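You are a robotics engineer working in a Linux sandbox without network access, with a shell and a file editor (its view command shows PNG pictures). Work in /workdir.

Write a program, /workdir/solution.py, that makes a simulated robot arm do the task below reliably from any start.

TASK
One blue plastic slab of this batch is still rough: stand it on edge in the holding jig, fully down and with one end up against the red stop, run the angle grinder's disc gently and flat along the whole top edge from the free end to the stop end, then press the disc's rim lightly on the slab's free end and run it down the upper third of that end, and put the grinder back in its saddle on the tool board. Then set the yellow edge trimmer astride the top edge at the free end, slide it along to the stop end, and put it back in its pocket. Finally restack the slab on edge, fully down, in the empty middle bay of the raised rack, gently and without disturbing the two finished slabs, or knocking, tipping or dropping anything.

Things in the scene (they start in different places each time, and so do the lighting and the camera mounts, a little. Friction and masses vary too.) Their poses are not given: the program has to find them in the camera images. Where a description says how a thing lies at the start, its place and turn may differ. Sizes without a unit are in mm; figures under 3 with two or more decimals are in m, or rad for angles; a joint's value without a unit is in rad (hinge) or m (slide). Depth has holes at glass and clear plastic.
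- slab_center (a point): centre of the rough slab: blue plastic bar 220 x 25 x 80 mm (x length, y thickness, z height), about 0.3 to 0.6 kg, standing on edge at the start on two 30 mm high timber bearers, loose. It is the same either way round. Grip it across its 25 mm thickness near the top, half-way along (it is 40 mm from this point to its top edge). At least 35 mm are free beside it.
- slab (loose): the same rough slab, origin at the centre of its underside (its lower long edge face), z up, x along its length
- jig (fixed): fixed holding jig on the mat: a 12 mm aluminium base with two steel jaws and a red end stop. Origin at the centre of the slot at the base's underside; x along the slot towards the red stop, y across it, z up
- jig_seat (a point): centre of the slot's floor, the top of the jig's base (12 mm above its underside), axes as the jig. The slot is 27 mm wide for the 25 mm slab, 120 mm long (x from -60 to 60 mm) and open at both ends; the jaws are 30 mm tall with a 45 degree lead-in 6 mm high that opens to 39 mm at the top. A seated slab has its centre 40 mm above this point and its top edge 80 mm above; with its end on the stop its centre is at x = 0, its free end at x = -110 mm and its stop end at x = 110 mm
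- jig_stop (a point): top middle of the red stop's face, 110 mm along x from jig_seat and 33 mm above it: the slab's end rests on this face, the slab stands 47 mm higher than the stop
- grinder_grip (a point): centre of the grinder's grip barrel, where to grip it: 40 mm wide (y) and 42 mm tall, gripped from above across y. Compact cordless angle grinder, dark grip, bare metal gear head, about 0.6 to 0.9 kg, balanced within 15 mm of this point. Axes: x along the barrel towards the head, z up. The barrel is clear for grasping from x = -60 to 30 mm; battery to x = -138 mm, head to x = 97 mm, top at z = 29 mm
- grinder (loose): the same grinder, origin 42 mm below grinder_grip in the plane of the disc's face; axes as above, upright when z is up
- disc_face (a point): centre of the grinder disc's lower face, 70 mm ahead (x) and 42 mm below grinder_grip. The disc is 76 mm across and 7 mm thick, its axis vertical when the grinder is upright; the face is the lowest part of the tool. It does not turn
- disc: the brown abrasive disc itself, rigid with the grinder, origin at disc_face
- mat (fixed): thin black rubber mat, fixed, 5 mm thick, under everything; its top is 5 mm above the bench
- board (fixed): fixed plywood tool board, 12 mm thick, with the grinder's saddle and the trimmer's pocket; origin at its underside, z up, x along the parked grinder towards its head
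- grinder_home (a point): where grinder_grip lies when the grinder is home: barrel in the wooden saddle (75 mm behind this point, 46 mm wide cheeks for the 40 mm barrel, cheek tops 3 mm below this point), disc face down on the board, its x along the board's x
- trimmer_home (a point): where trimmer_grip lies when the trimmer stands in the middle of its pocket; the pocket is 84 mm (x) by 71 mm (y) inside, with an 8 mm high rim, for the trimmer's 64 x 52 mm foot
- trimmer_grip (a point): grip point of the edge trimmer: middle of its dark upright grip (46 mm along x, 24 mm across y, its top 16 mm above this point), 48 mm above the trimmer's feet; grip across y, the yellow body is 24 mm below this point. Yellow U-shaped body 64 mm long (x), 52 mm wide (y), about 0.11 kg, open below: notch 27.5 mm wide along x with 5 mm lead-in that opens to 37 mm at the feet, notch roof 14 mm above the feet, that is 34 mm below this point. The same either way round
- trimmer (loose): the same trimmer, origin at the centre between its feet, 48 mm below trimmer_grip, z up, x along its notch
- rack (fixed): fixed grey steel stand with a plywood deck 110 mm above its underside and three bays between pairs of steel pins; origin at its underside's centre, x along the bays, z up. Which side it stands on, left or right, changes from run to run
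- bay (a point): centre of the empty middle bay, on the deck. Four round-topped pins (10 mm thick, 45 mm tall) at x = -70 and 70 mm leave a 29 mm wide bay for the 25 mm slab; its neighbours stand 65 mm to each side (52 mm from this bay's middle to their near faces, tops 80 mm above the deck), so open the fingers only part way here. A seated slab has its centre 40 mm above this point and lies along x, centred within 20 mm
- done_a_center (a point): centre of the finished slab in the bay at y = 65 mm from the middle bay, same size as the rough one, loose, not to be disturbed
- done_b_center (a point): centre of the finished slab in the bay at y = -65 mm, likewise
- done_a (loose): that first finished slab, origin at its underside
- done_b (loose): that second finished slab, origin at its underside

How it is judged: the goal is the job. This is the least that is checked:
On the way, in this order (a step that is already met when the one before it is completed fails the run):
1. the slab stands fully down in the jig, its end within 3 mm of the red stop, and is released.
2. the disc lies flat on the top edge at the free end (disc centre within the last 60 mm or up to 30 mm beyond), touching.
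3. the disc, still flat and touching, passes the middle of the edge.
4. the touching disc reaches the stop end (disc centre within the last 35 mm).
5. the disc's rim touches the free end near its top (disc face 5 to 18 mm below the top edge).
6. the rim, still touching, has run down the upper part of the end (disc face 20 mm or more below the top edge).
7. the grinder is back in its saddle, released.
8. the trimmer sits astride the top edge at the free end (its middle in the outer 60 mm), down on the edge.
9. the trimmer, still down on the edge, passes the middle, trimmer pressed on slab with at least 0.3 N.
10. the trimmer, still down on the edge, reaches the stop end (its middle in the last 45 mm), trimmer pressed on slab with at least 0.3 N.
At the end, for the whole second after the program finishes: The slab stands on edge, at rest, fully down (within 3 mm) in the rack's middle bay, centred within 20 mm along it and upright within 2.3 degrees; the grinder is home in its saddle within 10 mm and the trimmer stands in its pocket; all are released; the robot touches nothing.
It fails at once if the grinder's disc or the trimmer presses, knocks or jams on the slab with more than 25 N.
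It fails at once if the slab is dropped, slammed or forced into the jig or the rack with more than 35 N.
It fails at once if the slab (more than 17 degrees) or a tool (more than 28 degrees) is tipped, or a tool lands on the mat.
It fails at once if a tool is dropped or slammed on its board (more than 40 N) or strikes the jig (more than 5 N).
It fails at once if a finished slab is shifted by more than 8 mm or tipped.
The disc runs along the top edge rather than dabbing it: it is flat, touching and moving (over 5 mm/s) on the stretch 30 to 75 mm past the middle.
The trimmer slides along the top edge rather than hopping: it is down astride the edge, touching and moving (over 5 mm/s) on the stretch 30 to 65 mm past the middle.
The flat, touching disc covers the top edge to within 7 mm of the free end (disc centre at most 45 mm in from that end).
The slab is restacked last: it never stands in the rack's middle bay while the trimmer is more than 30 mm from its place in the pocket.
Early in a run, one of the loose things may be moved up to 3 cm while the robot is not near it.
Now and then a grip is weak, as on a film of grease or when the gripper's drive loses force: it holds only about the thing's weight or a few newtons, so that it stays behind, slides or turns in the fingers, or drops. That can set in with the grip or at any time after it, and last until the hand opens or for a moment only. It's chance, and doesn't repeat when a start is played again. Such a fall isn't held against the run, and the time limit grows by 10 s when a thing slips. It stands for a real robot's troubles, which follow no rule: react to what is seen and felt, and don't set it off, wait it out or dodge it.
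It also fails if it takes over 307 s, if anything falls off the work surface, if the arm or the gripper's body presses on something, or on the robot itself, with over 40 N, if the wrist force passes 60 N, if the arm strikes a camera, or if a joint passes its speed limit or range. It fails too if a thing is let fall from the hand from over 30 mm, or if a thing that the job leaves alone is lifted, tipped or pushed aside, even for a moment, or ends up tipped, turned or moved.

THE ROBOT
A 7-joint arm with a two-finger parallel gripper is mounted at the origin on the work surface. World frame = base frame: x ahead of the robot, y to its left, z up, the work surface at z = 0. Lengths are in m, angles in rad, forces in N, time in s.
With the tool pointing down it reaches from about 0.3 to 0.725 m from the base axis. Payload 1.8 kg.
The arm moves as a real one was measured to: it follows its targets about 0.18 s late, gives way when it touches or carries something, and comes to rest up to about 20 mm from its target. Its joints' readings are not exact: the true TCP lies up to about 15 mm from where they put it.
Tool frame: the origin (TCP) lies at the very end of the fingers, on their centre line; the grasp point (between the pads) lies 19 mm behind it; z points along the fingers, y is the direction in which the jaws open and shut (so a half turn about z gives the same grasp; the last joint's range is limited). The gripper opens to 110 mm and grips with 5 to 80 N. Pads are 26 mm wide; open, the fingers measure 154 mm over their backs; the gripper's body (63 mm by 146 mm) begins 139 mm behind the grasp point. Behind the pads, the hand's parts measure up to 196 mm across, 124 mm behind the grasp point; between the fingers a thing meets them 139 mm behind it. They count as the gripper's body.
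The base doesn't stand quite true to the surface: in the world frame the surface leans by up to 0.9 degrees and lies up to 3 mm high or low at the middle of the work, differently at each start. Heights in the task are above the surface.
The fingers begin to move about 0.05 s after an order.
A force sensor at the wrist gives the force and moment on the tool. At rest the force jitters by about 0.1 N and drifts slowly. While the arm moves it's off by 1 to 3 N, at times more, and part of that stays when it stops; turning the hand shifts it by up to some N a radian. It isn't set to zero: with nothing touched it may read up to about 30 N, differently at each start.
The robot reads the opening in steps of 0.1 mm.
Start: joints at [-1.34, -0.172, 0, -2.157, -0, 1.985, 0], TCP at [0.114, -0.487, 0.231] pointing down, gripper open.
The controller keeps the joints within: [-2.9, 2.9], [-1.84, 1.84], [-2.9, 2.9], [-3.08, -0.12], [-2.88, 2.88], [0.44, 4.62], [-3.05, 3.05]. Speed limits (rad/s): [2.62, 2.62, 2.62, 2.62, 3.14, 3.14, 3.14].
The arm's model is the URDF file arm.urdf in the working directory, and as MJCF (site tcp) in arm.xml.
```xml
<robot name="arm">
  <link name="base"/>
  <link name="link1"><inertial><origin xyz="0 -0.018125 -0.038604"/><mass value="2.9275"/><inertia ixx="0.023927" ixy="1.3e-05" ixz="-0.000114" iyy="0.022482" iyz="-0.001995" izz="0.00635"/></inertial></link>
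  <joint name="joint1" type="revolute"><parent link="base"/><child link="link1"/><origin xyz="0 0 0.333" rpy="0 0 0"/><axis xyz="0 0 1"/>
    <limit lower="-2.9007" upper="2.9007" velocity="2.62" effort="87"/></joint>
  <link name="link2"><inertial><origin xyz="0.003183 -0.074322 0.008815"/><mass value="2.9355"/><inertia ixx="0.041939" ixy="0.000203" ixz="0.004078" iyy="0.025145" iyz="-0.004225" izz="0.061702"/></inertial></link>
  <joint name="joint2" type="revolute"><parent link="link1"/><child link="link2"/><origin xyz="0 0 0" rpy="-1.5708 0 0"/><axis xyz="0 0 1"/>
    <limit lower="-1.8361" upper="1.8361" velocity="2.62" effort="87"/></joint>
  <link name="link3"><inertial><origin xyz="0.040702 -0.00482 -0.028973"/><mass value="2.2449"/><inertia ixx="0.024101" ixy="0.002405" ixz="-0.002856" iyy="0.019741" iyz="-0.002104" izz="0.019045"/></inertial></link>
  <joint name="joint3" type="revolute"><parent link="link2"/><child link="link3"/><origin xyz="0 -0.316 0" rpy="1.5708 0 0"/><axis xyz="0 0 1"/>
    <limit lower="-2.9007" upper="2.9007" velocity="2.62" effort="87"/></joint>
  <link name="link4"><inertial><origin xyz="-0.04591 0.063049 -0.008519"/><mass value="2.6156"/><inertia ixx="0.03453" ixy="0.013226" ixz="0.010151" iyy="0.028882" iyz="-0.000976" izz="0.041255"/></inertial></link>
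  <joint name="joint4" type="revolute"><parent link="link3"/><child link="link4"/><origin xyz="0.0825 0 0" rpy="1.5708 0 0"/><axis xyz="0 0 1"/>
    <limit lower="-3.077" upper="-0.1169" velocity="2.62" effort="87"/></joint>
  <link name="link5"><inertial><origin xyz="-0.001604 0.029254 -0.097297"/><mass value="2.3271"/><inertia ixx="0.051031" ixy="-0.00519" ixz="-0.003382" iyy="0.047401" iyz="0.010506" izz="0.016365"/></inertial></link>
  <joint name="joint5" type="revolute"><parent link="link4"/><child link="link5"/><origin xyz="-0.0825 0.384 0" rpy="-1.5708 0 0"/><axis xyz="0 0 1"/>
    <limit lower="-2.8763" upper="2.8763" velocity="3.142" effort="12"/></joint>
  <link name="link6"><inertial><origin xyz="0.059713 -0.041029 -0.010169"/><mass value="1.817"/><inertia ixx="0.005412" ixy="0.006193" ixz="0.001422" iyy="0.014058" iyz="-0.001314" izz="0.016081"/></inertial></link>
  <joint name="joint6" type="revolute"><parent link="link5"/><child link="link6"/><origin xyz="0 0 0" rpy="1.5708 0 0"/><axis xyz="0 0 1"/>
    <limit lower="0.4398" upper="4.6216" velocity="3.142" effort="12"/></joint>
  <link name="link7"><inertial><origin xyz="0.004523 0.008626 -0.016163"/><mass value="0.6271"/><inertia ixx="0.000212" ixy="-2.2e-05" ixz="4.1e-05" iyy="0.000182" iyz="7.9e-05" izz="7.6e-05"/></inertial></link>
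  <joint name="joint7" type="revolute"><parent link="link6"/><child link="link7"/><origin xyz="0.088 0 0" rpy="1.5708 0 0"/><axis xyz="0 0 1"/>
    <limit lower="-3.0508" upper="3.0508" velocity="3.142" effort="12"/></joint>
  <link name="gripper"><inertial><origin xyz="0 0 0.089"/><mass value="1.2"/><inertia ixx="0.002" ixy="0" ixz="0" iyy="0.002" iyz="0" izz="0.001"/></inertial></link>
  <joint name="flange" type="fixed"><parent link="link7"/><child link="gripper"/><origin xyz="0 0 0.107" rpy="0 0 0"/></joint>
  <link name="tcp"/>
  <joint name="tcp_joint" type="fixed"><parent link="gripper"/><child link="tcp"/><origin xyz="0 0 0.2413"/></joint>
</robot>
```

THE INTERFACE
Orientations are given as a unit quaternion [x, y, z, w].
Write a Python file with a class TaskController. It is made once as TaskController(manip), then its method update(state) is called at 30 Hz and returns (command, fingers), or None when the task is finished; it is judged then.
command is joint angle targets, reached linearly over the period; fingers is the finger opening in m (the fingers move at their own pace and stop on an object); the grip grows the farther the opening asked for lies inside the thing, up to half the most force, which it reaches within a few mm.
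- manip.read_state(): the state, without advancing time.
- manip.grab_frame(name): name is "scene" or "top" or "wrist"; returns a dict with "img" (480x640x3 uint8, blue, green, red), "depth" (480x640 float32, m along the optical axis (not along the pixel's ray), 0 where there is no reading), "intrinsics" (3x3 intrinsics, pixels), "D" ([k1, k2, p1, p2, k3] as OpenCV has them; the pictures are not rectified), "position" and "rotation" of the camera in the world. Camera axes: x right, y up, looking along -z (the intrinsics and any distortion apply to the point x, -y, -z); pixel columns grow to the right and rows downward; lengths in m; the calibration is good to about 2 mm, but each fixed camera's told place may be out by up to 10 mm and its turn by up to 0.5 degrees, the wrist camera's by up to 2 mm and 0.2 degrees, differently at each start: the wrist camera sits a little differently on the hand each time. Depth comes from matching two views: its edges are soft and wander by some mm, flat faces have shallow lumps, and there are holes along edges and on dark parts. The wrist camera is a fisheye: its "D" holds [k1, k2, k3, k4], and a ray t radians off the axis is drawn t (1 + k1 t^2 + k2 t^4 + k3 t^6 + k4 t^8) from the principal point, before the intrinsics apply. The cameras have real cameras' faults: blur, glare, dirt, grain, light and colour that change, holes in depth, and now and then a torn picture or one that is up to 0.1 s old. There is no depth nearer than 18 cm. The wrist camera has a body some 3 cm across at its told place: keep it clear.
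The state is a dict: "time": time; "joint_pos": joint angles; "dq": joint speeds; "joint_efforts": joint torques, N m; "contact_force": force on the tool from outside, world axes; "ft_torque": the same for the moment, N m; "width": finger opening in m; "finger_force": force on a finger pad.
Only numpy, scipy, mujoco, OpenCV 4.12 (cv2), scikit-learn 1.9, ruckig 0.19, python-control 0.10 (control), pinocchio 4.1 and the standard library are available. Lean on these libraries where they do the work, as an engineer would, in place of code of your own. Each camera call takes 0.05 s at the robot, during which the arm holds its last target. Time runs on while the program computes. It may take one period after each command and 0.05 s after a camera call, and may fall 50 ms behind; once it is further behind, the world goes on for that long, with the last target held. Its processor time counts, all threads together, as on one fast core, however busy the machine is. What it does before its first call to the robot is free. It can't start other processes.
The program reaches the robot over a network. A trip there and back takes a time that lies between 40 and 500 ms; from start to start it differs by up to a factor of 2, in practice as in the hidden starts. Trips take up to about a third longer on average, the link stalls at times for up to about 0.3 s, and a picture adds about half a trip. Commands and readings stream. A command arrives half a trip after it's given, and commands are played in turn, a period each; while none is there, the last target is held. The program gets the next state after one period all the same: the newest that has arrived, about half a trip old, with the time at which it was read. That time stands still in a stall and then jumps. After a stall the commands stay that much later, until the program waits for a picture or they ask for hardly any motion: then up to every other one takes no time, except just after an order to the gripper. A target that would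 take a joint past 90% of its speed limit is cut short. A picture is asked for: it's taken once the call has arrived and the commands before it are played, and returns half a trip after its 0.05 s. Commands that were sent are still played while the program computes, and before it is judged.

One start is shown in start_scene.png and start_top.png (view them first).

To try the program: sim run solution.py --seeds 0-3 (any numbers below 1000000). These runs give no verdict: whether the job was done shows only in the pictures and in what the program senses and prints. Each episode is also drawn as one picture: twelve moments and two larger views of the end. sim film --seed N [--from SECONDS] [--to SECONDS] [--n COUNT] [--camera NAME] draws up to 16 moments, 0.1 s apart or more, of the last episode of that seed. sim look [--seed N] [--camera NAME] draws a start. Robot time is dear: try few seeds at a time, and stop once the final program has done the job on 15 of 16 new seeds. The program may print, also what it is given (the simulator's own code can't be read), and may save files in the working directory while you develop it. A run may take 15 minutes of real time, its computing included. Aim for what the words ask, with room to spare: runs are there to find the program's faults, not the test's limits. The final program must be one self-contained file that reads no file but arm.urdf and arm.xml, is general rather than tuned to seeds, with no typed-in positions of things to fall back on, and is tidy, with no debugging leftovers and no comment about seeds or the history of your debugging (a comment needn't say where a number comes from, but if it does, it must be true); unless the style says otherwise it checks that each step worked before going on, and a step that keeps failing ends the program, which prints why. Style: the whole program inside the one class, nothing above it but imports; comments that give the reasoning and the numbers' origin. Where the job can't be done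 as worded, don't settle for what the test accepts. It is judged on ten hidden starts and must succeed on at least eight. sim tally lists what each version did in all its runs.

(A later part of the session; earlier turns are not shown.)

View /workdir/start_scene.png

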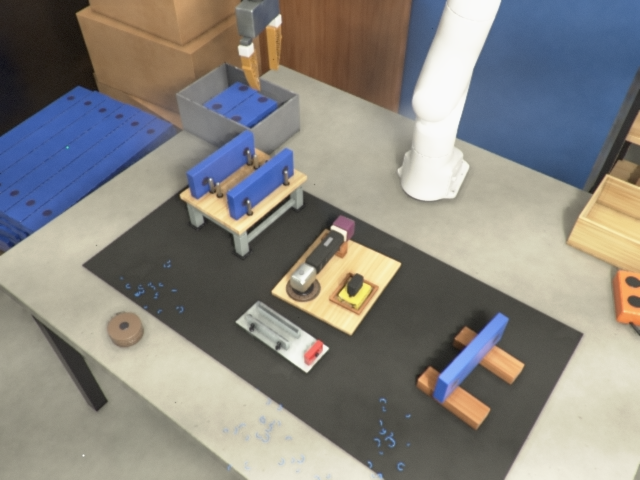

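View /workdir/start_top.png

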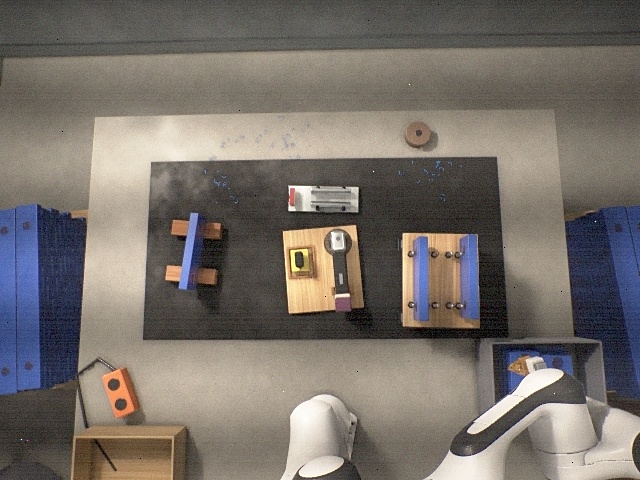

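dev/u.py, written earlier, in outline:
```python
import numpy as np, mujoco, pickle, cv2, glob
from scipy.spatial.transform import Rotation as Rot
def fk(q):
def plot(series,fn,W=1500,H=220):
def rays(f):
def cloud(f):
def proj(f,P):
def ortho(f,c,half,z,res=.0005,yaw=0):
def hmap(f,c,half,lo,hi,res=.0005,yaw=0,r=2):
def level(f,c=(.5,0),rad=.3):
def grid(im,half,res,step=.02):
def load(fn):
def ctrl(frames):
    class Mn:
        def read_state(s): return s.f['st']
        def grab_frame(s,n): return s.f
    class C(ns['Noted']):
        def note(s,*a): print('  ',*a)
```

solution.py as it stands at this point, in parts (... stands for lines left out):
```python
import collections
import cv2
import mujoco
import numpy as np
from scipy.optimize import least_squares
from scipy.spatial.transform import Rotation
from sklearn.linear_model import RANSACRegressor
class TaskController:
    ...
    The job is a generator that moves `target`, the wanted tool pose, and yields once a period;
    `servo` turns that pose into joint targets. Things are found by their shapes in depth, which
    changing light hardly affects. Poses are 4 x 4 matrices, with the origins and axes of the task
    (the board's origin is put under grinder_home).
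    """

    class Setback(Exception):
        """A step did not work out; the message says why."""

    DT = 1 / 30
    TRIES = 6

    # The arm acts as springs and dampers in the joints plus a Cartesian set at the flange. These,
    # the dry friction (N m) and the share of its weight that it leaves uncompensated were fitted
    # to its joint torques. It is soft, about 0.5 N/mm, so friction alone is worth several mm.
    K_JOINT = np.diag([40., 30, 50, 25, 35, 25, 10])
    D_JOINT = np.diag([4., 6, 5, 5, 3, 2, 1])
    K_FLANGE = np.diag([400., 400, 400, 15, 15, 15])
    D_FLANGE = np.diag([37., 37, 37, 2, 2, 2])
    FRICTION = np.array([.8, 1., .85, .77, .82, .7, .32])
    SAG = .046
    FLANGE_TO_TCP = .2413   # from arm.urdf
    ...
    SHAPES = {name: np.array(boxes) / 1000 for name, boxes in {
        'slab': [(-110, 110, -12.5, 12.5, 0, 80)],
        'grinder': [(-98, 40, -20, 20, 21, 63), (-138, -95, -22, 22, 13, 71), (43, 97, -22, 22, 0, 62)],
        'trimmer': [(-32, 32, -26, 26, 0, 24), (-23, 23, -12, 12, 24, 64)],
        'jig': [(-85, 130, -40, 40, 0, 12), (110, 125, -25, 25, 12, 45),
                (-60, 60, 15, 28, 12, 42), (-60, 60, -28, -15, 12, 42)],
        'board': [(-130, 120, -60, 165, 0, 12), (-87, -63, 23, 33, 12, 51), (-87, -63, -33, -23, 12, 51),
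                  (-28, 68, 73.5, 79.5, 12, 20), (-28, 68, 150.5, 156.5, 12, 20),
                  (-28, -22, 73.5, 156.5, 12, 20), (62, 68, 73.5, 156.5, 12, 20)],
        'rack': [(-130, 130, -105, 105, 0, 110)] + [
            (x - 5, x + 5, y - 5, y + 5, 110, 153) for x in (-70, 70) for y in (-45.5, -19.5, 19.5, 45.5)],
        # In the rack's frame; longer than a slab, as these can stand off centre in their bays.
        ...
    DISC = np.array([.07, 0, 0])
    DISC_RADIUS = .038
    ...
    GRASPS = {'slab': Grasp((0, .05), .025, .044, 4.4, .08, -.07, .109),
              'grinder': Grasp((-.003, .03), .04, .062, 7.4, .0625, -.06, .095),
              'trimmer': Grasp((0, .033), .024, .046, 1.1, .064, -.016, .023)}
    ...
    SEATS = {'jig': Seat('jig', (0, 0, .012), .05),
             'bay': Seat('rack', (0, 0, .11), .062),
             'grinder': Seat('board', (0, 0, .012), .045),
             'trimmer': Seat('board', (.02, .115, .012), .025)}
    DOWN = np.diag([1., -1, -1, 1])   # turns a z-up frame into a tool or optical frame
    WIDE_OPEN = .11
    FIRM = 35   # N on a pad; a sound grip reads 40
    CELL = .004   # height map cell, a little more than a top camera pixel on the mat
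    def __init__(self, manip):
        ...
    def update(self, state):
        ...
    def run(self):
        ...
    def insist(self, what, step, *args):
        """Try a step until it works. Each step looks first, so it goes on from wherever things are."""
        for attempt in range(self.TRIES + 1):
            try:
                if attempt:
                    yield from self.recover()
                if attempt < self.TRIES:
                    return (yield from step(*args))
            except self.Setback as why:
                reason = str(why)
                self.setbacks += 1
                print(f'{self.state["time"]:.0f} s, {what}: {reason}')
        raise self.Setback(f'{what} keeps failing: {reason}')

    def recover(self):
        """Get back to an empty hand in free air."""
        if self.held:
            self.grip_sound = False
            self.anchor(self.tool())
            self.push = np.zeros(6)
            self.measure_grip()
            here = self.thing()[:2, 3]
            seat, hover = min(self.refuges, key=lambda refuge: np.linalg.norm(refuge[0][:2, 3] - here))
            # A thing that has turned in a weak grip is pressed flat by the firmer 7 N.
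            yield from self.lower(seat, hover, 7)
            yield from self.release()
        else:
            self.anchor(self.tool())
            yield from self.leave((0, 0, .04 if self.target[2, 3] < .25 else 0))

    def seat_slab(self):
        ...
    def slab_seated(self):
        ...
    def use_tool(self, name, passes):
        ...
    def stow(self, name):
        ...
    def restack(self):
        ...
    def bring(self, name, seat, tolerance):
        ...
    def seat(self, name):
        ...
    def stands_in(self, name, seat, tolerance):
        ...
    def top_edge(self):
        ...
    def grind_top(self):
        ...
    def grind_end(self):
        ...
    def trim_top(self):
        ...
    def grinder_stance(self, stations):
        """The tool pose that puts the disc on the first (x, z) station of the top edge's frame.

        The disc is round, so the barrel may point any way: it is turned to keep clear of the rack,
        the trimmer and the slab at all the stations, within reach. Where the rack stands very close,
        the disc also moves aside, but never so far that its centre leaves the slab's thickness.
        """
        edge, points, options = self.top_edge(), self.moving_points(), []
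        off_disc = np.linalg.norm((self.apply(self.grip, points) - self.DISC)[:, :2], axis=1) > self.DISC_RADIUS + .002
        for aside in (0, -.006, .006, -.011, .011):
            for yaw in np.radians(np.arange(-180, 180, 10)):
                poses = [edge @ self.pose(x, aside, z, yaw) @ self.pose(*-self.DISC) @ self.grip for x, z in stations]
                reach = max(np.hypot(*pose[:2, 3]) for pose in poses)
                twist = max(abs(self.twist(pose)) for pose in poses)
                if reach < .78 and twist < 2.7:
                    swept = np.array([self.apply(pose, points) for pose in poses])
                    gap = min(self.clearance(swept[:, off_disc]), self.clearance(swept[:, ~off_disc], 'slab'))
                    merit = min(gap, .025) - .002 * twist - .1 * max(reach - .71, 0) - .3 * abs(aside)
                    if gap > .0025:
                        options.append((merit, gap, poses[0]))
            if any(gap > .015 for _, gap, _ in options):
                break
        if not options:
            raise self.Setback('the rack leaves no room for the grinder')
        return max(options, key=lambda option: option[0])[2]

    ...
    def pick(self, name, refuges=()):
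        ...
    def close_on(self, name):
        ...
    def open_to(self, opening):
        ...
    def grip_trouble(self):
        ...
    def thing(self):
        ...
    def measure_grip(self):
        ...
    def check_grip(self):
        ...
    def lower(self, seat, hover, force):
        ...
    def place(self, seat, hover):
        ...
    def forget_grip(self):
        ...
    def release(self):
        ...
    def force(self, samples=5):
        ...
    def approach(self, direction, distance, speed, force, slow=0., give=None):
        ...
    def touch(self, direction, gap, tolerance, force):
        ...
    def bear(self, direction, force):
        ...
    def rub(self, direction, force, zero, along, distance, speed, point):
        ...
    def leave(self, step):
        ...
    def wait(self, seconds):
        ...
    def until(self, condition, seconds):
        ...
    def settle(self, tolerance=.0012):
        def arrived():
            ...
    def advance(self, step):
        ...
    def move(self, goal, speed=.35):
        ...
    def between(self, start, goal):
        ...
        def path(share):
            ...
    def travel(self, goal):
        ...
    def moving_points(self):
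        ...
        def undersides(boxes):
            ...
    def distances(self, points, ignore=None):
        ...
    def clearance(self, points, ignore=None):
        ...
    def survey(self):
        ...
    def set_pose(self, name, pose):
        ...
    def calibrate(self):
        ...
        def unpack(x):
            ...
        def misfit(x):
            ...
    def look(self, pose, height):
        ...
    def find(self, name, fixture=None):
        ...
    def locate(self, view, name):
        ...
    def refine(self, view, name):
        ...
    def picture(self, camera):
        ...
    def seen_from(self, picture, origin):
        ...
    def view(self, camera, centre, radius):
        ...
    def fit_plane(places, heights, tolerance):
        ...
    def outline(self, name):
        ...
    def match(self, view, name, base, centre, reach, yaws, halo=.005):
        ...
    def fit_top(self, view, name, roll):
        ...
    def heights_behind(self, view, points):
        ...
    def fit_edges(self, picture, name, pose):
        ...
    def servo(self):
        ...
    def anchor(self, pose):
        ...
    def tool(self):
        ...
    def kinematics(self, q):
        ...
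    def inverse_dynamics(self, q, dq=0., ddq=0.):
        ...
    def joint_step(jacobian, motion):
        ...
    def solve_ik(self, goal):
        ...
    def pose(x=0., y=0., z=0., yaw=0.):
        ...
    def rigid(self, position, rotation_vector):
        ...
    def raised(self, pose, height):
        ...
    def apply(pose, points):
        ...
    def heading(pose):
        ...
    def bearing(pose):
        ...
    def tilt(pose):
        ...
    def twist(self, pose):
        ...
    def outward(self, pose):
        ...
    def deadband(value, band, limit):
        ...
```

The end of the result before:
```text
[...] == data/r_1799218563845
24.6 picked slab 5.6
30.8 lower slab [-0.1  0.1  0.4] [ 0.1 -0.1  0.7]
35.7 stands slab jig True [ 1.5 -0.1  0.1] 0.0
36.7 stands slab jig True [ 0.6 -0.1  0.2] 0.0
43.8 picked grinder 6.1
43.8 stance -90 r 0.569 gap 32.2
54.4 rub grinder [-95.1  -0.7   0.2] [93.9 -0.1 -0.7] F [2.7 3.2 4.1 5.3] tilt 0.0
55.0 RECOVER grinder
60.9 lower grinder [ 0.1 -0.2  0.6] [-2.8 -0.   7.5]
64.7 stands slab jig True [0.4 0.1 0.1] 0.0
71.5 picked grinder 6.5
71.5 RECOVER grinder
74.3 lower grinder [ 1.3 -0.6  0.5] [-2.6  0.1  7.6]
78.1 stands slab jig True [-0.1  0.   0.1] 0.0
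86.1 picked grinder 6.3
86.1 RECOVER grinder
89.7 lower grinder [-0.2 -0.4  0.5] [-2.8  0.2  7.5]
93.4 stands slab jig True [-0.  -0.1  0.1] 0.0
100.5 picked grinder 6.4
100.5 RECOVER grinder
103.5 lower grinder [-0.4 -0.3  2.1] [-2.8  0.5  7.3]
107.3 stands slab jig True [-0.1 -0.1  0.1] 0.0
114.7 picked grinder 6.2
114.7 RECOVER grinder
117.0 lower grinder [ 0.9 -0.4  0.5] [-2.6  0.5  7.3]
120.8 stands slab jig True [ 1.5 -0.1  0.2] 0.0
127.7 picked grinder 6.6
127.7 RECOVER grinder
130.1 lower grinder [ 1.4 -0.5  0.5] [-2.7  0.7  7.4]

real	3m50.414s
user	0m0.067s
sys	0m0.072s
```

```bash
cd /workdir; cat > dev/a13.py <<'E'
from u import *
o=[]
for r in ['r_1799218562378','r_1799218563845','r_1799218562343']:
    L,F=load(r); f=[f for f in F if f['held']=='grinder'][1]
    c=ctrl(F); c.use(f); E=c.top_edge(); e=np.linalg.inv(E)
    R=e@c.poses['rack']; print(r,'corners',c.apply(R,np.array([[.13,.105,.11],[-.13,.105,.11],[.13,-.105,.11]]))*1e3, E[:3,3])
    # stand geometry in rack frame from all wrist views
    Ps=[]
    for g in F[2:]:
        if g['name']!='wrist' or g['cal'][0][1]==0: continue
        c.use(g); P=c.seen_from(c.picture('wrist'),f['poses']['rack'])['points'].reshape(-1,3); Ps.append(P[(abs(P[:,0])<.16)&(abs(P[:,1])<.14)&(P[:,2]>.002)&(P[:,2]<.115)&(P[:,1]>0)])
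    P=np.vstack(Ps)*1e3; im=np.full((330,1800,3),255,np.uint8)
    for p in P[::2]:
        im[int(320-p[2]*2.5),int(400+p[0]*2.4)]=0
        if p[0]>100: im[int(320-p[2]*2.5),int(850+p[1]*2.5)]=(0,0,255)
        if abs(p[0])<90: im[int(320-p[2]*2.5),int(1300+p[1]*2.5)]=(255,0,0)
    for y in (85,95,105): cv2.line(im,(int(850+y*2.5),0),(int(850+y*2.5),330),(0,200,0)); cv2.line(im,(int(1300+y*2.5),0),(int(1300+y*2.5),330),(0,200,0))
    for x in (110,120,130): cv2.line(im,(int(400+x*2.4),0),(int(400+x*2.4),330),(0,200,0))
    o.append(im)
L,F=load('r_1799218562378'); a=[f for f in F if f['held']=='grinder'][1]['img']; L,F=load('r_1799218563845'); b=[f for f in F if f['held']=='grinder'][1]['img']
cv2.imwrite('m.png',np.vstack(o[:2]+[cv2.resize(np.hstack([a[60:340,200:600],b[60:340,200:600]]),(1800,630))]))
E
python dev/a13.py
```

View /workdir/m.png

```text
r_1799218562378 corners [[-170.2703  -11.5528   18.0981]
 [-176.7761  248.3657   18.341 ]
 [-380.2045  -16.8076   18.2136]] [ 0.7039 -0.0824  0.0951]
r_1799218563845 corners [[-160.6405  -49.9449   17.8422]
 [-184.3753  208.9694   17.9837]
 [-369.7637  -69.1154   17.9231]] [ 0.629  -0.0808  0.0937]
r_1799218562343 corners [[-176.9353   26.4497   18.0157]
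 [-212.5898  283.9933   18.2314]
 [-384.9514   -2.3483   18.0697]] [ 0.6864 -0.0759  0.0971]
```

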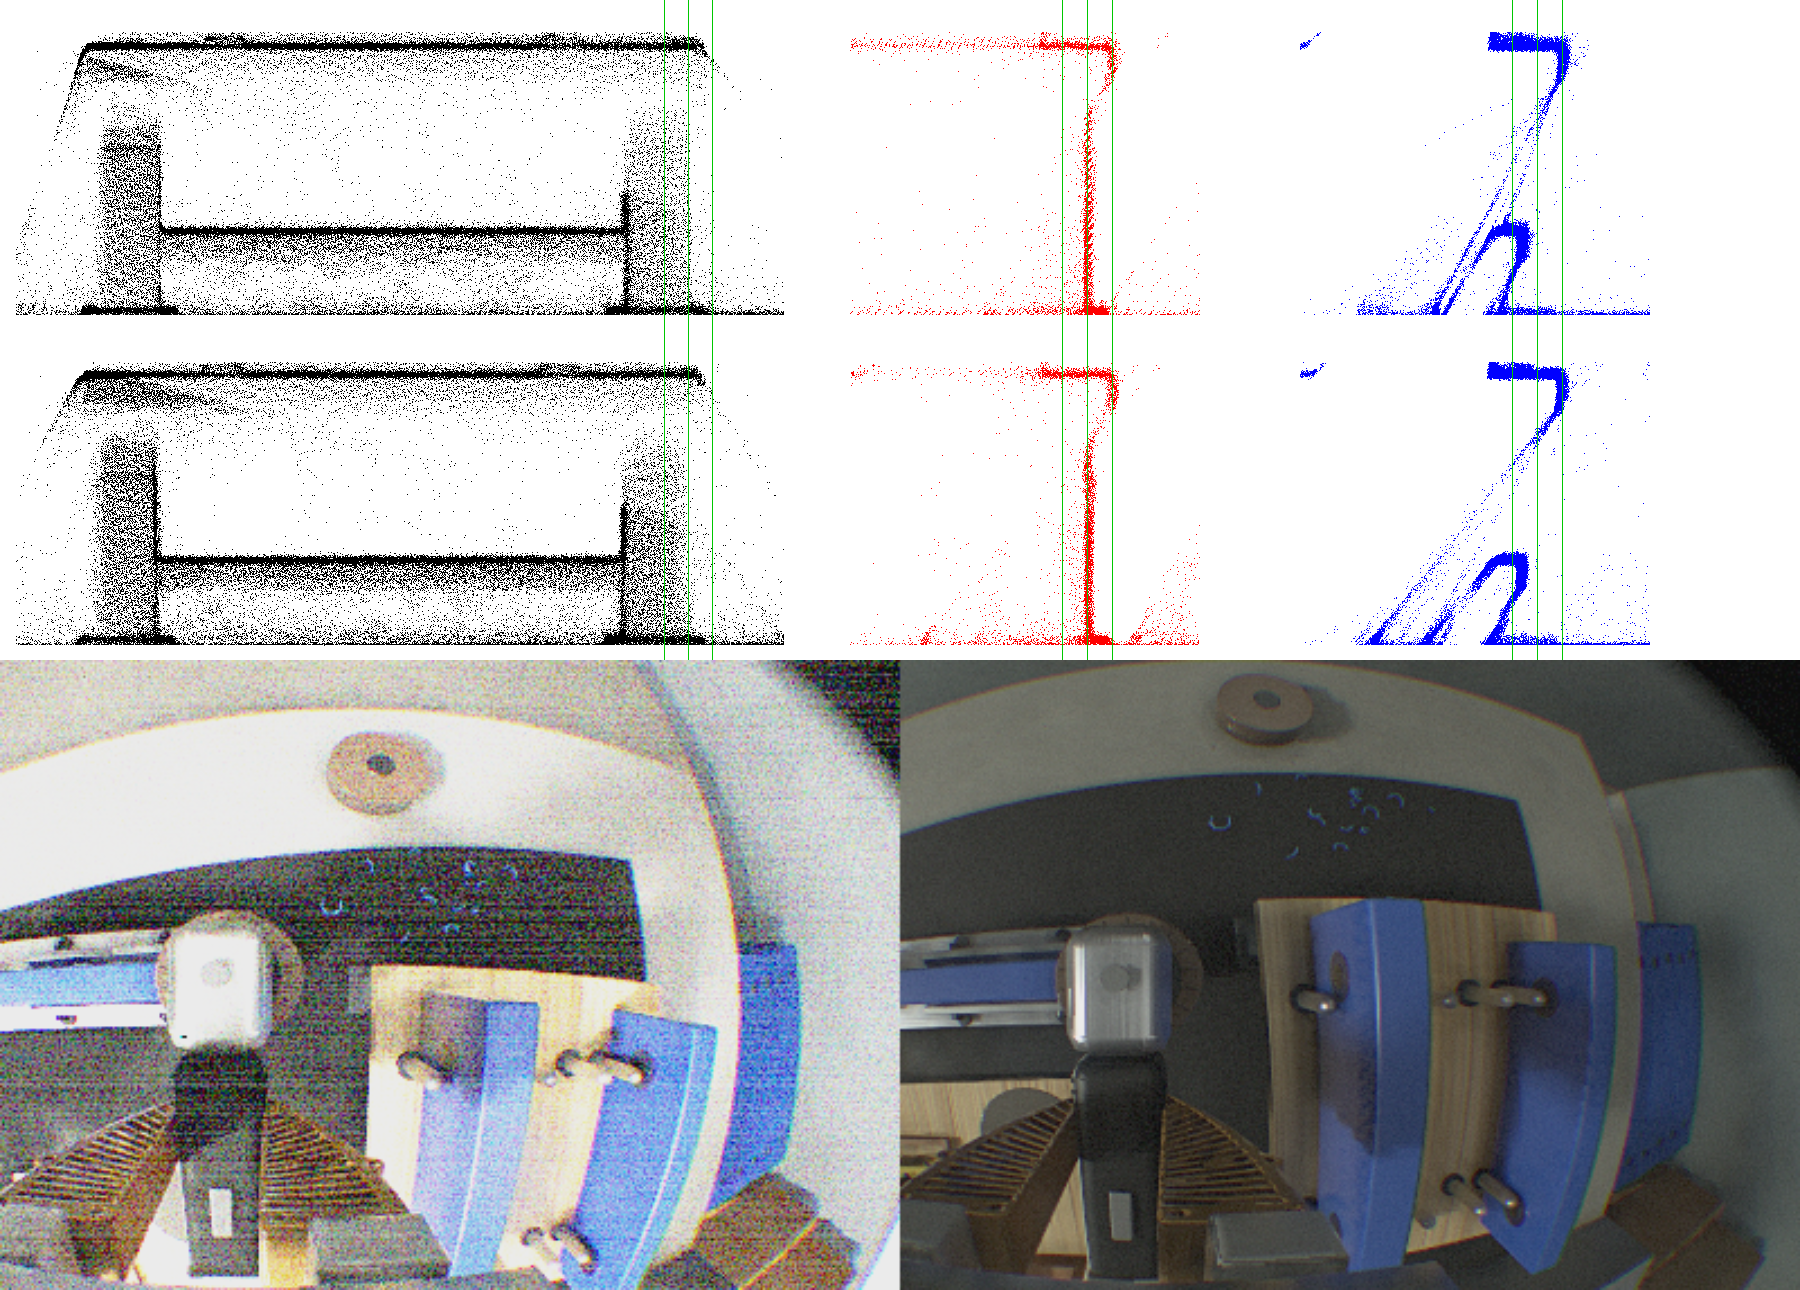

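```bash
cd /workdir; python - <<'E'
exec(open('dev/ed.py').read())
rep('''the message says why."""

    DT''','''the message says why."""

    class Impossible(Setback):
        """A setback that trying again cannot mend."""

    DT''')
between("        for attempt in range(self.TRIES + 1):","    def recover(self)","""        failures = []
        while True:
            hopeless = len(failures) >= self.TRIES or any(isinstance(why, self.Impossible) for why in failures)
            try:
                if failures and len(failures) <= self.TRIES:
                    yield from self.recover()   # also before giving up, so as not to stop with a full hand
                if not hopeless:
                    return (yield from step(*args))
            except self.Setback as why:
                print(f'{self.state["time"]:.0f} s, {what}: {why}')
                failures.append(why)
                self.setbacks += 1
            else:
                raise self.Setback(f'{what} has failed: {failures[-1]}')

""")
rep("raise self.Setback('the rack leaves no room for the grinder')","raise self.Impossible('the rack stands too close to the slab to leave room for the grinder')")
save()
E
cat > dev/inj.py <<'E'

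import os, json
_W = TaskController
class TaskController(_W):
    def __init__(s,m):
        for k,plan in enumerate(PLANS):
            try: os.mkdir('data/claim_%s_%d'%(TAG,k)); break
            except FileExistsError: pass
        s._plan=list(plan); print('plan',plan); s._t0=None; s._act=None; s._mask=None; s._phase=None
        super().__init__(m)
    def mark(s,n): s._phase=(n,s.state['time'])
    def pick(s,n,*a):
        s.mark('pre '+n); yield from super().pick(n,*a); s.mark(n+('2' if n=='slab' and s.poses['slab'][2,3]<.03 and getattr(s,'_rs',0) else ''))
    def close_on(s,n):
        yield from super().close_on(n); s.mark('closed '+n)
    def restack(s):
        s._rs=1; yield from super().restack()
    def rub(s,d,f,*a):
        s.mark('rub%g'%f); yield from super().rub(d,f,*a); s.mark('after%g'%f)
    def update(s,st):
        if s._act and s._act[2]=='grease' and st['width']>s.GRASPS[s._act[4]].width-.004 and s.opening<s.GRASPS[s._act[4]].width:
            st=dict(st,width=s._mask,finger_force=40.)
        return super().update(st)
    def inject(s,st,out):
        if not s._act and s._plan and s._phase and s._phase[0]==s._plan[0][0] and st['time']-s._phase[1]>s._plan[0][1] and s.held:
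            s._act=(*s._plan.pop(0),s.held,st['time']); s._mask=st['width']; s.note('INJECT',s._act)
        if s._act:
            _,_,mode,d,n,t0=s._act; w=s.GRASPS[n].width
            if out[1]>w or (mode=='blip' and st['time']-t0>d) or st['width']<w-.004: s._act=None
            elif mode=='blip': return out[0],w+.002
            elif mode=='drop':
                if st['time']-t0>.4: s._act=None
                return out[0],w+.004
            else: return out[0],w-d
        return out
E
cat > dev/inj.sh <<'E'
cd /workdir; (cat solution.py dev/wrap.py; echo "TAG='$RANDOM'; PLANS=$2"; cat dev/inj.py) > dev/injected.py; sim run dev/injected.py --seeds $1 > dev/out_i.txt 2>&1
cat dev/out_i.txt; for f in $(grep -o 'data/r_[0-9]*' dev/out_i.txt); do echo == $f; grep -v -e "^[0-9.]*   " -e stance $f.txt | uniq -f3 | cut -c1-130; done
E
bash dev/inj.sh 12,13,14,15 "[[('slab',1.2,'weak',.0008),('rub4',2,'weak',.0008),('rub3.5',2,'drop',0)],[('closed slab',0,'grease',.0004),('grinder',1.0,'weak',.0012),('slab2',1.8,'weak',.0008)],[('closed grinder',0,'grease',.0006),('rub4',2,'grease',.001),('trimmer',.2,'drop',0)],[('slab',.1,'drop',0),('grinder',.3,'drop',0),('slab2',.2,'drop',0)]]"
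```

```text
seed 12: ran (178.47 s, 4.42 s of it while the program computed)
  peaks (forces smoothed over 0.04 s; joint_speed as a share of its limit): {'wrist_N': 13.84, 'joint_speed': 0.54}
  printed:
    plan [('slab', 1.2, 'weak', 0.0008), ('rub4', 2, 'weak', 0.0008), ('rub3.5', 2, 'drop', 0)]
    data/r_1799218878445
    29 s, seating the slab: the grip on the slab is giving way
    63 s, grinding: the grip on the grinder is giving way
    121 s, trimming: the grip on the trimmer is giving way
    137 s: weak grip on the trimmer, taking it afresh
    The job is done.
seed 13: ran (179.29 s, 4.58 s of it while the program computed)
  peaks (forces smoothed over 0.04 s; joint_speed as a share of its limit): {'wrist_N': 8.43, 'joint_speed': 0.54}
  printed:
    plan [('closed slab', 0, 'grease', 0.0004), ('grinder', 1.0, 'weak', 0.0012), ('slab2', 1.8, 'weak', 0.0008)]
    data/r_1799218877681
    48 s, grinding: the grip on the grinder is giving way
    101 s, trimming: the grip on the trimmer is giving way
    149 s, restacking: the grip on the slab is giving way
    The job is done.
seed 14: ran (167.65 s, 5.43 s of it while the program computed)
  peaks (forces smoothed over 0.04 s; joint_speed as a share of its limit): {'wrist_N': 10.47, 'joint_speed': 0.54}
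  printed:
    plan [('slab', 0.1, 'drop', 0), ('grinder', 0.3, 'drop', 0), ('slab2', 0.2, 'drop', 0)]
    data/r_1799218877580
    27 s, seating the slab: the grip on the slab is giving way
    27 s, seating the slab: the slab has slipped out of the fingers
    53 s, grinding: the grip on the grinder is giving way
    53 s, grinding: the grinder has slipped out of the fingers
    62 s, grinding: the grip on the grinder is giving way
    143 s, restacking: the grip on the slab is giving way
    144 s, restacking: the slab has slipped out of the fingers
    The job is done.
seed 15: ran (167.41 s, 4.78 s of it while the program computed)
  peaks (forces smoothed over 0.04 s; joint_speed as a share of its limit): {'wrist_N': 8.43, 'joint_speed': 0.59}
  printed:
    plan [('closed grinder', 0, 'grease', 0.0006), ('rub4', 2, 'grease', 0.001), ('trimmer', 0.2, 'drop', 0)]
    data/r_1799218878559
    24 s, seating the slab: the slab has moved in the fingers
    65 s, grinding: the grinder has moved in the fingers
    116 s, trimming: the grip on the trimmer is giving way
    116 s, trimming: the trimmer has slipped out of the fingers
    The job is done.
seed 12 drawn, picture: /workdir/pics/film_35_12.png
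seed 13 drawn, picture: /workdir/pics/film_35_13.png
seed 14 drawn, picture: /workdir/pics/film_35_14.png
seed 15 drawn, picture: /workdir/pics/film_35_15.png
4 run
== data/r_1799218878445
27.5 picked slab 5.2
28.7 INJECT ('slab', 1.2, 'weak', 0.0008, 'slab', 28.7167)
28.9 RECOVER slab
29.1 ** finger 22.2 23.4
29.1 ** finger 9.0 24.4
34.4 lower slab [-0.1 -0.4 -0.1] [-1.8 -0.3  7.2]
41.0 picked slab 5.7
44.4 lower slab [ 0.6 -0.5 -0.1] [-0.7 -0.   3.8]
49.1 stands slab jig True [-0.   0.4 -0. ] 0.0
50.0 stands slab jig True [ 0.2  0.5 -0. ] 0.0
56.6 picked grinder 6.3
62.9 INJECT ('rub4', 2, 'weak', 0.0008, 'grinder', 62.9417)
63.2 RECOVER grinder
63.4 ** finger 27.1 38.2
63.5 ** finger 9.5 39.4
69.3 lower grinder [0.5 0.2 0.3] [-2.9  0.4  8.8]
73.2 stands slab jig True [ 0.3  0.6 -0. ] 0.0
79.8 picked grinder 6.1
90.2 rub grinder [-95.1  -1.    0.7] [94.1 -0.2 -0.2] F [2.7 3.2 4.1 5.2] tilt 0.0
96.3 rub grinder [-1.485e+02 -1.000e-01 -1.100e+01] [-148.4   -0.6  -29. ] F [2.6 2.8 3.3 4.2] tilt 0.0
102.5 lower grinder [0.5 0.3 0.6] [-0.9  1.   4.3]
105.1 stands grinder grinder True [ 5.1 -0.4  0.3] 0.0
107.3 stands slab jig True [0.1 0.5 0. ] 0.0
113.8 picked trimmer 0.9
118.6 lower trimmer [ 0.2  0.  -0.1] [-0.8 -0.2  3.7]
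120.6 INJECT ('rub3.5', 2, 'drop', 0, 'trimmer', 120.6167)
120.8 RECOVER trimmer
120.9 ** finger 19.6 22.6
120.9 ** finger 0.0 27.9
121.2 ** finger 0.0 27.4
121.2 ** finger 40.0 21.8
124.6 MOVED [5. 0. 4.] 0.0
127.1 lower trimmer [ 0.7  0.3 -0.3] [-1.7  1.1  7.2]
130.6 stands slab jig True [ 0.6  0.4 -0. ] 0.0
138.2 picked trimmer 1.2
142.9 lower trimmer [ 0.1  0.2 -0.1] [-1.  -0.3  3.9]
148.5 rub trimmer [-84.9   0.2  -0.1] [84.3  0.  -0.2] F [4.  1.1 3.2 5.5] tilt 0.0
153.7 lower trimmer [ 0.3  0.5 -0.3] [-1.4  0.1  3.7]
156.2 stands trimmer trimmer True [-0.2  0.1 -0.4] 0.0
167.0 picked slab 5.7
174.6 lower slab [ 0.3  0.7 -0.2] [-0.7 -0.5  3.7]
177.1 stands slab bay True [ 0.8  0.5 -0.4] 0.0
== data/r_1799218877681
27.3 INJECT ('closed slab', 0, 'grease', 0.0004, 'slab', 27.325)
28.3 picked slab 3.7
34.2 lower slab [-0.4  0.1  0. ] [-0.2  0.3  2.6]
38.8 stands slab jig True [-0.  -0.6 -0.2] 0.0
39.9 stands slab jig True [ 0.7 -0.4 -0.2] 0.0
46.7 picked grinder 5.6
47.7 INJECT ('grinder', 1.0, 'weak', 0.0012, 'grinder', 47.6833)
47.9 RECOVER grinder
48.0 ** finger 23.2 38.6
48.1 ** finger 14.1 39.2
52.4 lower grinder [0.2 0.4 0.3] [-2.3  1.   7.4]
56.1 stands slab jig True [ 1.2 -0.5 -0.2] 0.0
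62.9 picked grinder 5.8
74.5 rub grinder [-95.1  -1.    0.6] [93.9  0.   0. ] F [2.8 3.3 4.1 5.5] tilt 0.1
81.0 rub grinder [-148.4   -1.1  -10.9] [-148.2   -0.8  -29. ] F [2.  2.7 3.1 4.1] tilt 0.1
87.3 lower grinder [0.4 0.4 0.4] [-0.9  0.6  4. ]
89.8 stands grinder grinder True [-1.3 -0.1  0.1] 0.0
92.1 stands slab jig True [-1.1 -0.2 -0.3] 0.0
98.7 picked trimmer 1.0
101.2 RECOVER trimmer
101.3 MOVED [-0.   0.   5.2] 0.0
101.3 ** finger 22.1 22.4
101.4 ** finger 40.0 21.3
106.9 lower trimmer [ 1.3 -0.7  0.9] [-1.5  0.2  7.3]
110.5 stands slab jig True [ 0.5 -0.1 -0.2] 0.0
117.1 picked trimmer 0.8
121.9 lower trimmer [ 0.   0.4 -0.2] [-0.6 -0.1  3.7]
127.6 rub trimmer [-85.    0.4  -0.2] [84.   0.7 -0.5] F [3.9 2.4 3.4 4.8] tilt 0.1
132.9 lower trimmer [ 0.1 -0.4 -0.6] [-1.2 -0.   3.8]
135.5 stands trimmer trimmer True [-0.5 -1.2 -0.5] 0.0
146.7 picked slab 4.0
148.5 INJECT ('slab2', 1.8, 'weak', 0.0008, 'slab', 148.5083)
148.7 RECOVER slab
148.8 ** finger 21.2 23.6
148.9 ** finger 8.9 24.4
153.4 lower slab [-0.2 -0.  -0.1] [-1.9 -0.2  7.4]
166.8 picked slab 4.0
175.0 lower slab [ 0.8 -0.1 -0.8] [-0.8 -0.5  3.7]
177.8 stands slab bay True [ 1.  -0.5 -0.8] 0.0
== data/r_1799218877580
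26.5 picked slab 3.9
26.6 INJECT ('slab', 0.1, 'drop', 0, 'slab', 26.6417)
26.8 RECOVER slab
26.9 MOVED [ 0.5  0.  15.5] 0.0
26.9 ** finger 8.1 24.4
27.0 ** finger 0.2 28.9
27.2 ** finger 0.0 28.4
27.3 ** finger 0.0 22.4
27.3 ** finger 0.0 17.6
27.3 RECOVER None
33.2 picked slab 3.8
39.6 lower slab [0.1 0.1 0.2] [-0.7 -0.1  3.8]
44.3 stands slab jig True [ 0.6 -0.3  0.1] 0.0
45.2 stands slab jig True [ 0.1 -0.2  0.2] 0.0
52.1 picked grinder 8.2
52.4 INJECT ('grinder', 0.3, 'drop', 0, 'grinder', 52.4)
52.5 RECOVER grinder
52.7 MOVED [ 1.5  0.  23.2] 0.0
52.7 ** finger 20.5 38.6
52.7 ** finger 0.0 43.9
53.0 ** finger 0.0 43.4
53.0 ** finger 0.0 37.4
53.1 ** finger 0.0 32.6
53.1 RECOVER None
58.5 stands grinder grinder False [-7.8  1.   0.6] 0.0
62.2 RECOVER grinder
62.4 MOVED [-1.   0.  12.1] 0.0
62.4 ** finger 40.0 36.6
62.8 ** finger 40.0 36.0
62.8 ** finger 40.0 35.7
62.8 ** finger 40.0 35.5
64.4 MOVED [2.  0.  8.7] 0.0
64.7 ** finger 40.0 35.0
64.8 ** finger 40.0 34.5
64.8 ** finger 40.0 34.1
64.8 ** finger 40.0 33.7
64.8 ** finger 40.0 33.5
66.2 lower grinder [ 1.  -0.4  4. ] [-1.7  0.5  7.6]
69.8 stands slab jig True [ 0.5 -0.1  0.2] 0.0
76.5 picked grinder 8.1
86.9 rub grinder [-95.1  -0.5   0.8] [94.2  1.1 -0.4] F [2.7 3.1 4.1 5.1] tilt 0.1
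93.7 rub grinder [-147.8   -0.7  -11. ] [-147.3   -0.8  -29.2] F [2.2 2.8 3.3 4.2] tilt 0.1
100.0 lower grinder [-0.1  0.6  1. ] [-1.2  0.5  3.6]
102.6 stands grinder grinder True [ 1.3 -0.1  0.5] 0.0
104.8 stands slab jig True [ 0.2 -0.2  0.2] 0.0
111.5 picked trimmer 1.3
117.2 lower trimmer [ 1.   0.1 -0. ] [-1.   0.2  3.8]
123.0 rub trimmer [-84.1   0.1  -0. ] [85.2  0.8 -0.2] F [2.6 1.3 3.4 5.2] tilt 0.1
128.7 lower trimmer [ 0.3  0.6 -0.1] [-1.  -0.   3.6]
131.2 stands trimmer trimmer True [ 0.3 -0.  -0.2] 0.0
142.2 picked slab 3.6
142.5 INJECT ('slab2', 0.2, 'drop', 0, 'slab', 142.475)
142.6 RECOVER slab
142.8 MOVED [-1.   0.  19.8] 0.0
142.8 ** finger 21.5 23.3
142.8 ** finger 0.0 28.9
143.4 ** finger 0.0 25.9
143.5 ** finger 0.0 19.6
143.5 RECOVER None
155.3 picked slab 4.0
163.7 lower slab [0.5 0.6 0.4] [-1.1 -0.2  3.8]
166.2 stands slab bay True [0.7 0.3 0.3] 0.0
== data/r_1799218878559
24.5 MOVED [7.5 0.  0.2] 0.0
24.5 RECOVER slab
28.4 lower slab [ 0.6 -0.4 -0.3] [-1.5 -1.2  7.4]
35.1 picked slab 4.2
41.5 lower slab [-0.5 -0.5 -0.1] [-1.3 -0.1  6.8]
46.1 stands slab jig True [ 0.3  0.1 -0.2] 0.0
47.0 stands slab jig True [-0.3  0.1 -0.2] 0.0
52.7 INJECT ('closed grinder', 0, 'grease', 0.0006, 'grinder', 52.725)
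53.6 picked grinder 6.2
64.2 rub grinder [-95.2  -0.7  -0.3] [ 93.7   8.4 -19.4] F [2.5 2.3 3.3 6. ] tilt 1.2
64.7 MOVED [-14.4   0.    1.8] 16.0
64.7 RECOVER grinder
70.7 lower grinder [1.2 0.4 0.1] [-0.4  0.8  7.4]
74.3 stands slab jig True [ 0.7 -0.1 -0.2] 0.0
80.9 picked grinder 5.8
87.3 INJECT ('rub4', 2, 'grease', 0.001, 'grinder', 87.3083)
91.3 rub grinder [-95.3  -1.1   0.2] [93.6  0.  -2.2] F [2.8 2.8 4.  5. ] tilt 0.1
97.8 rub grinder [-147.4   -1.   -11. ] [-1.47e+02 -1.00e-01 -2.95e+01] F [2.1 2.3 3.  3.9] tilt 0.1
103.9 lower grinder [ 0.2 -0.5  0.5] [-1.3  0.4  4.8]
106.5 stands grinder grinder True [ 0.8 -1.1  0.1] 0.0
108.6 stands slab jig True [-0.5  0.4 -0.2] 0.0
115.4 picked trimmer 1.0
115.6 INJECT ('trimmer', 0.2, 'drop', 0, 'trimmer', 115.625)
115.8 RECOVER trimmer
115.9 MOVED [ 1.   0.  20.1] 0.0
115.9 ** finger 19.2 22.6
116.0 ** finger 0.0 27.9
116.2 ** finger 0.0 27.4
116.2 ** finger 0.0 23.2
116.3 ** finger 0.0 16.6
116.3 RECOVER None
117.8 stands trimmer trimmer True [-6.9 -3.2 -0.4] 0.0
120.2 stands slab jig True [-0.1  0.2 -0.2] 0.0
126.9 picked trimmer 1.0
131.9 lower trimmer [-0.3  0.1 -0.2] [-0.1 -0.2  2.3]
137.5 rub trimmer [-85.2   0.1  -0.2] [83.9 -0.2 -0.2] F [1.8 2.8 3.5 4.8] tilt 0.0
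142.9 lower trimmer [ 0.6 -0.3 -0.3] [-1.6 -0.1  5.1]
145.4 stands trimmer trimmer True [ 0.1 -0.6 -0.4] 0.0
155.6 picked slab 3.9
163.4 lower slab [-0.1 -0.4 -0.6] [-1.   0.6  4. ]
166.0 stands slab bay True [-0.4 -0.7 -0.5] 0.0
```

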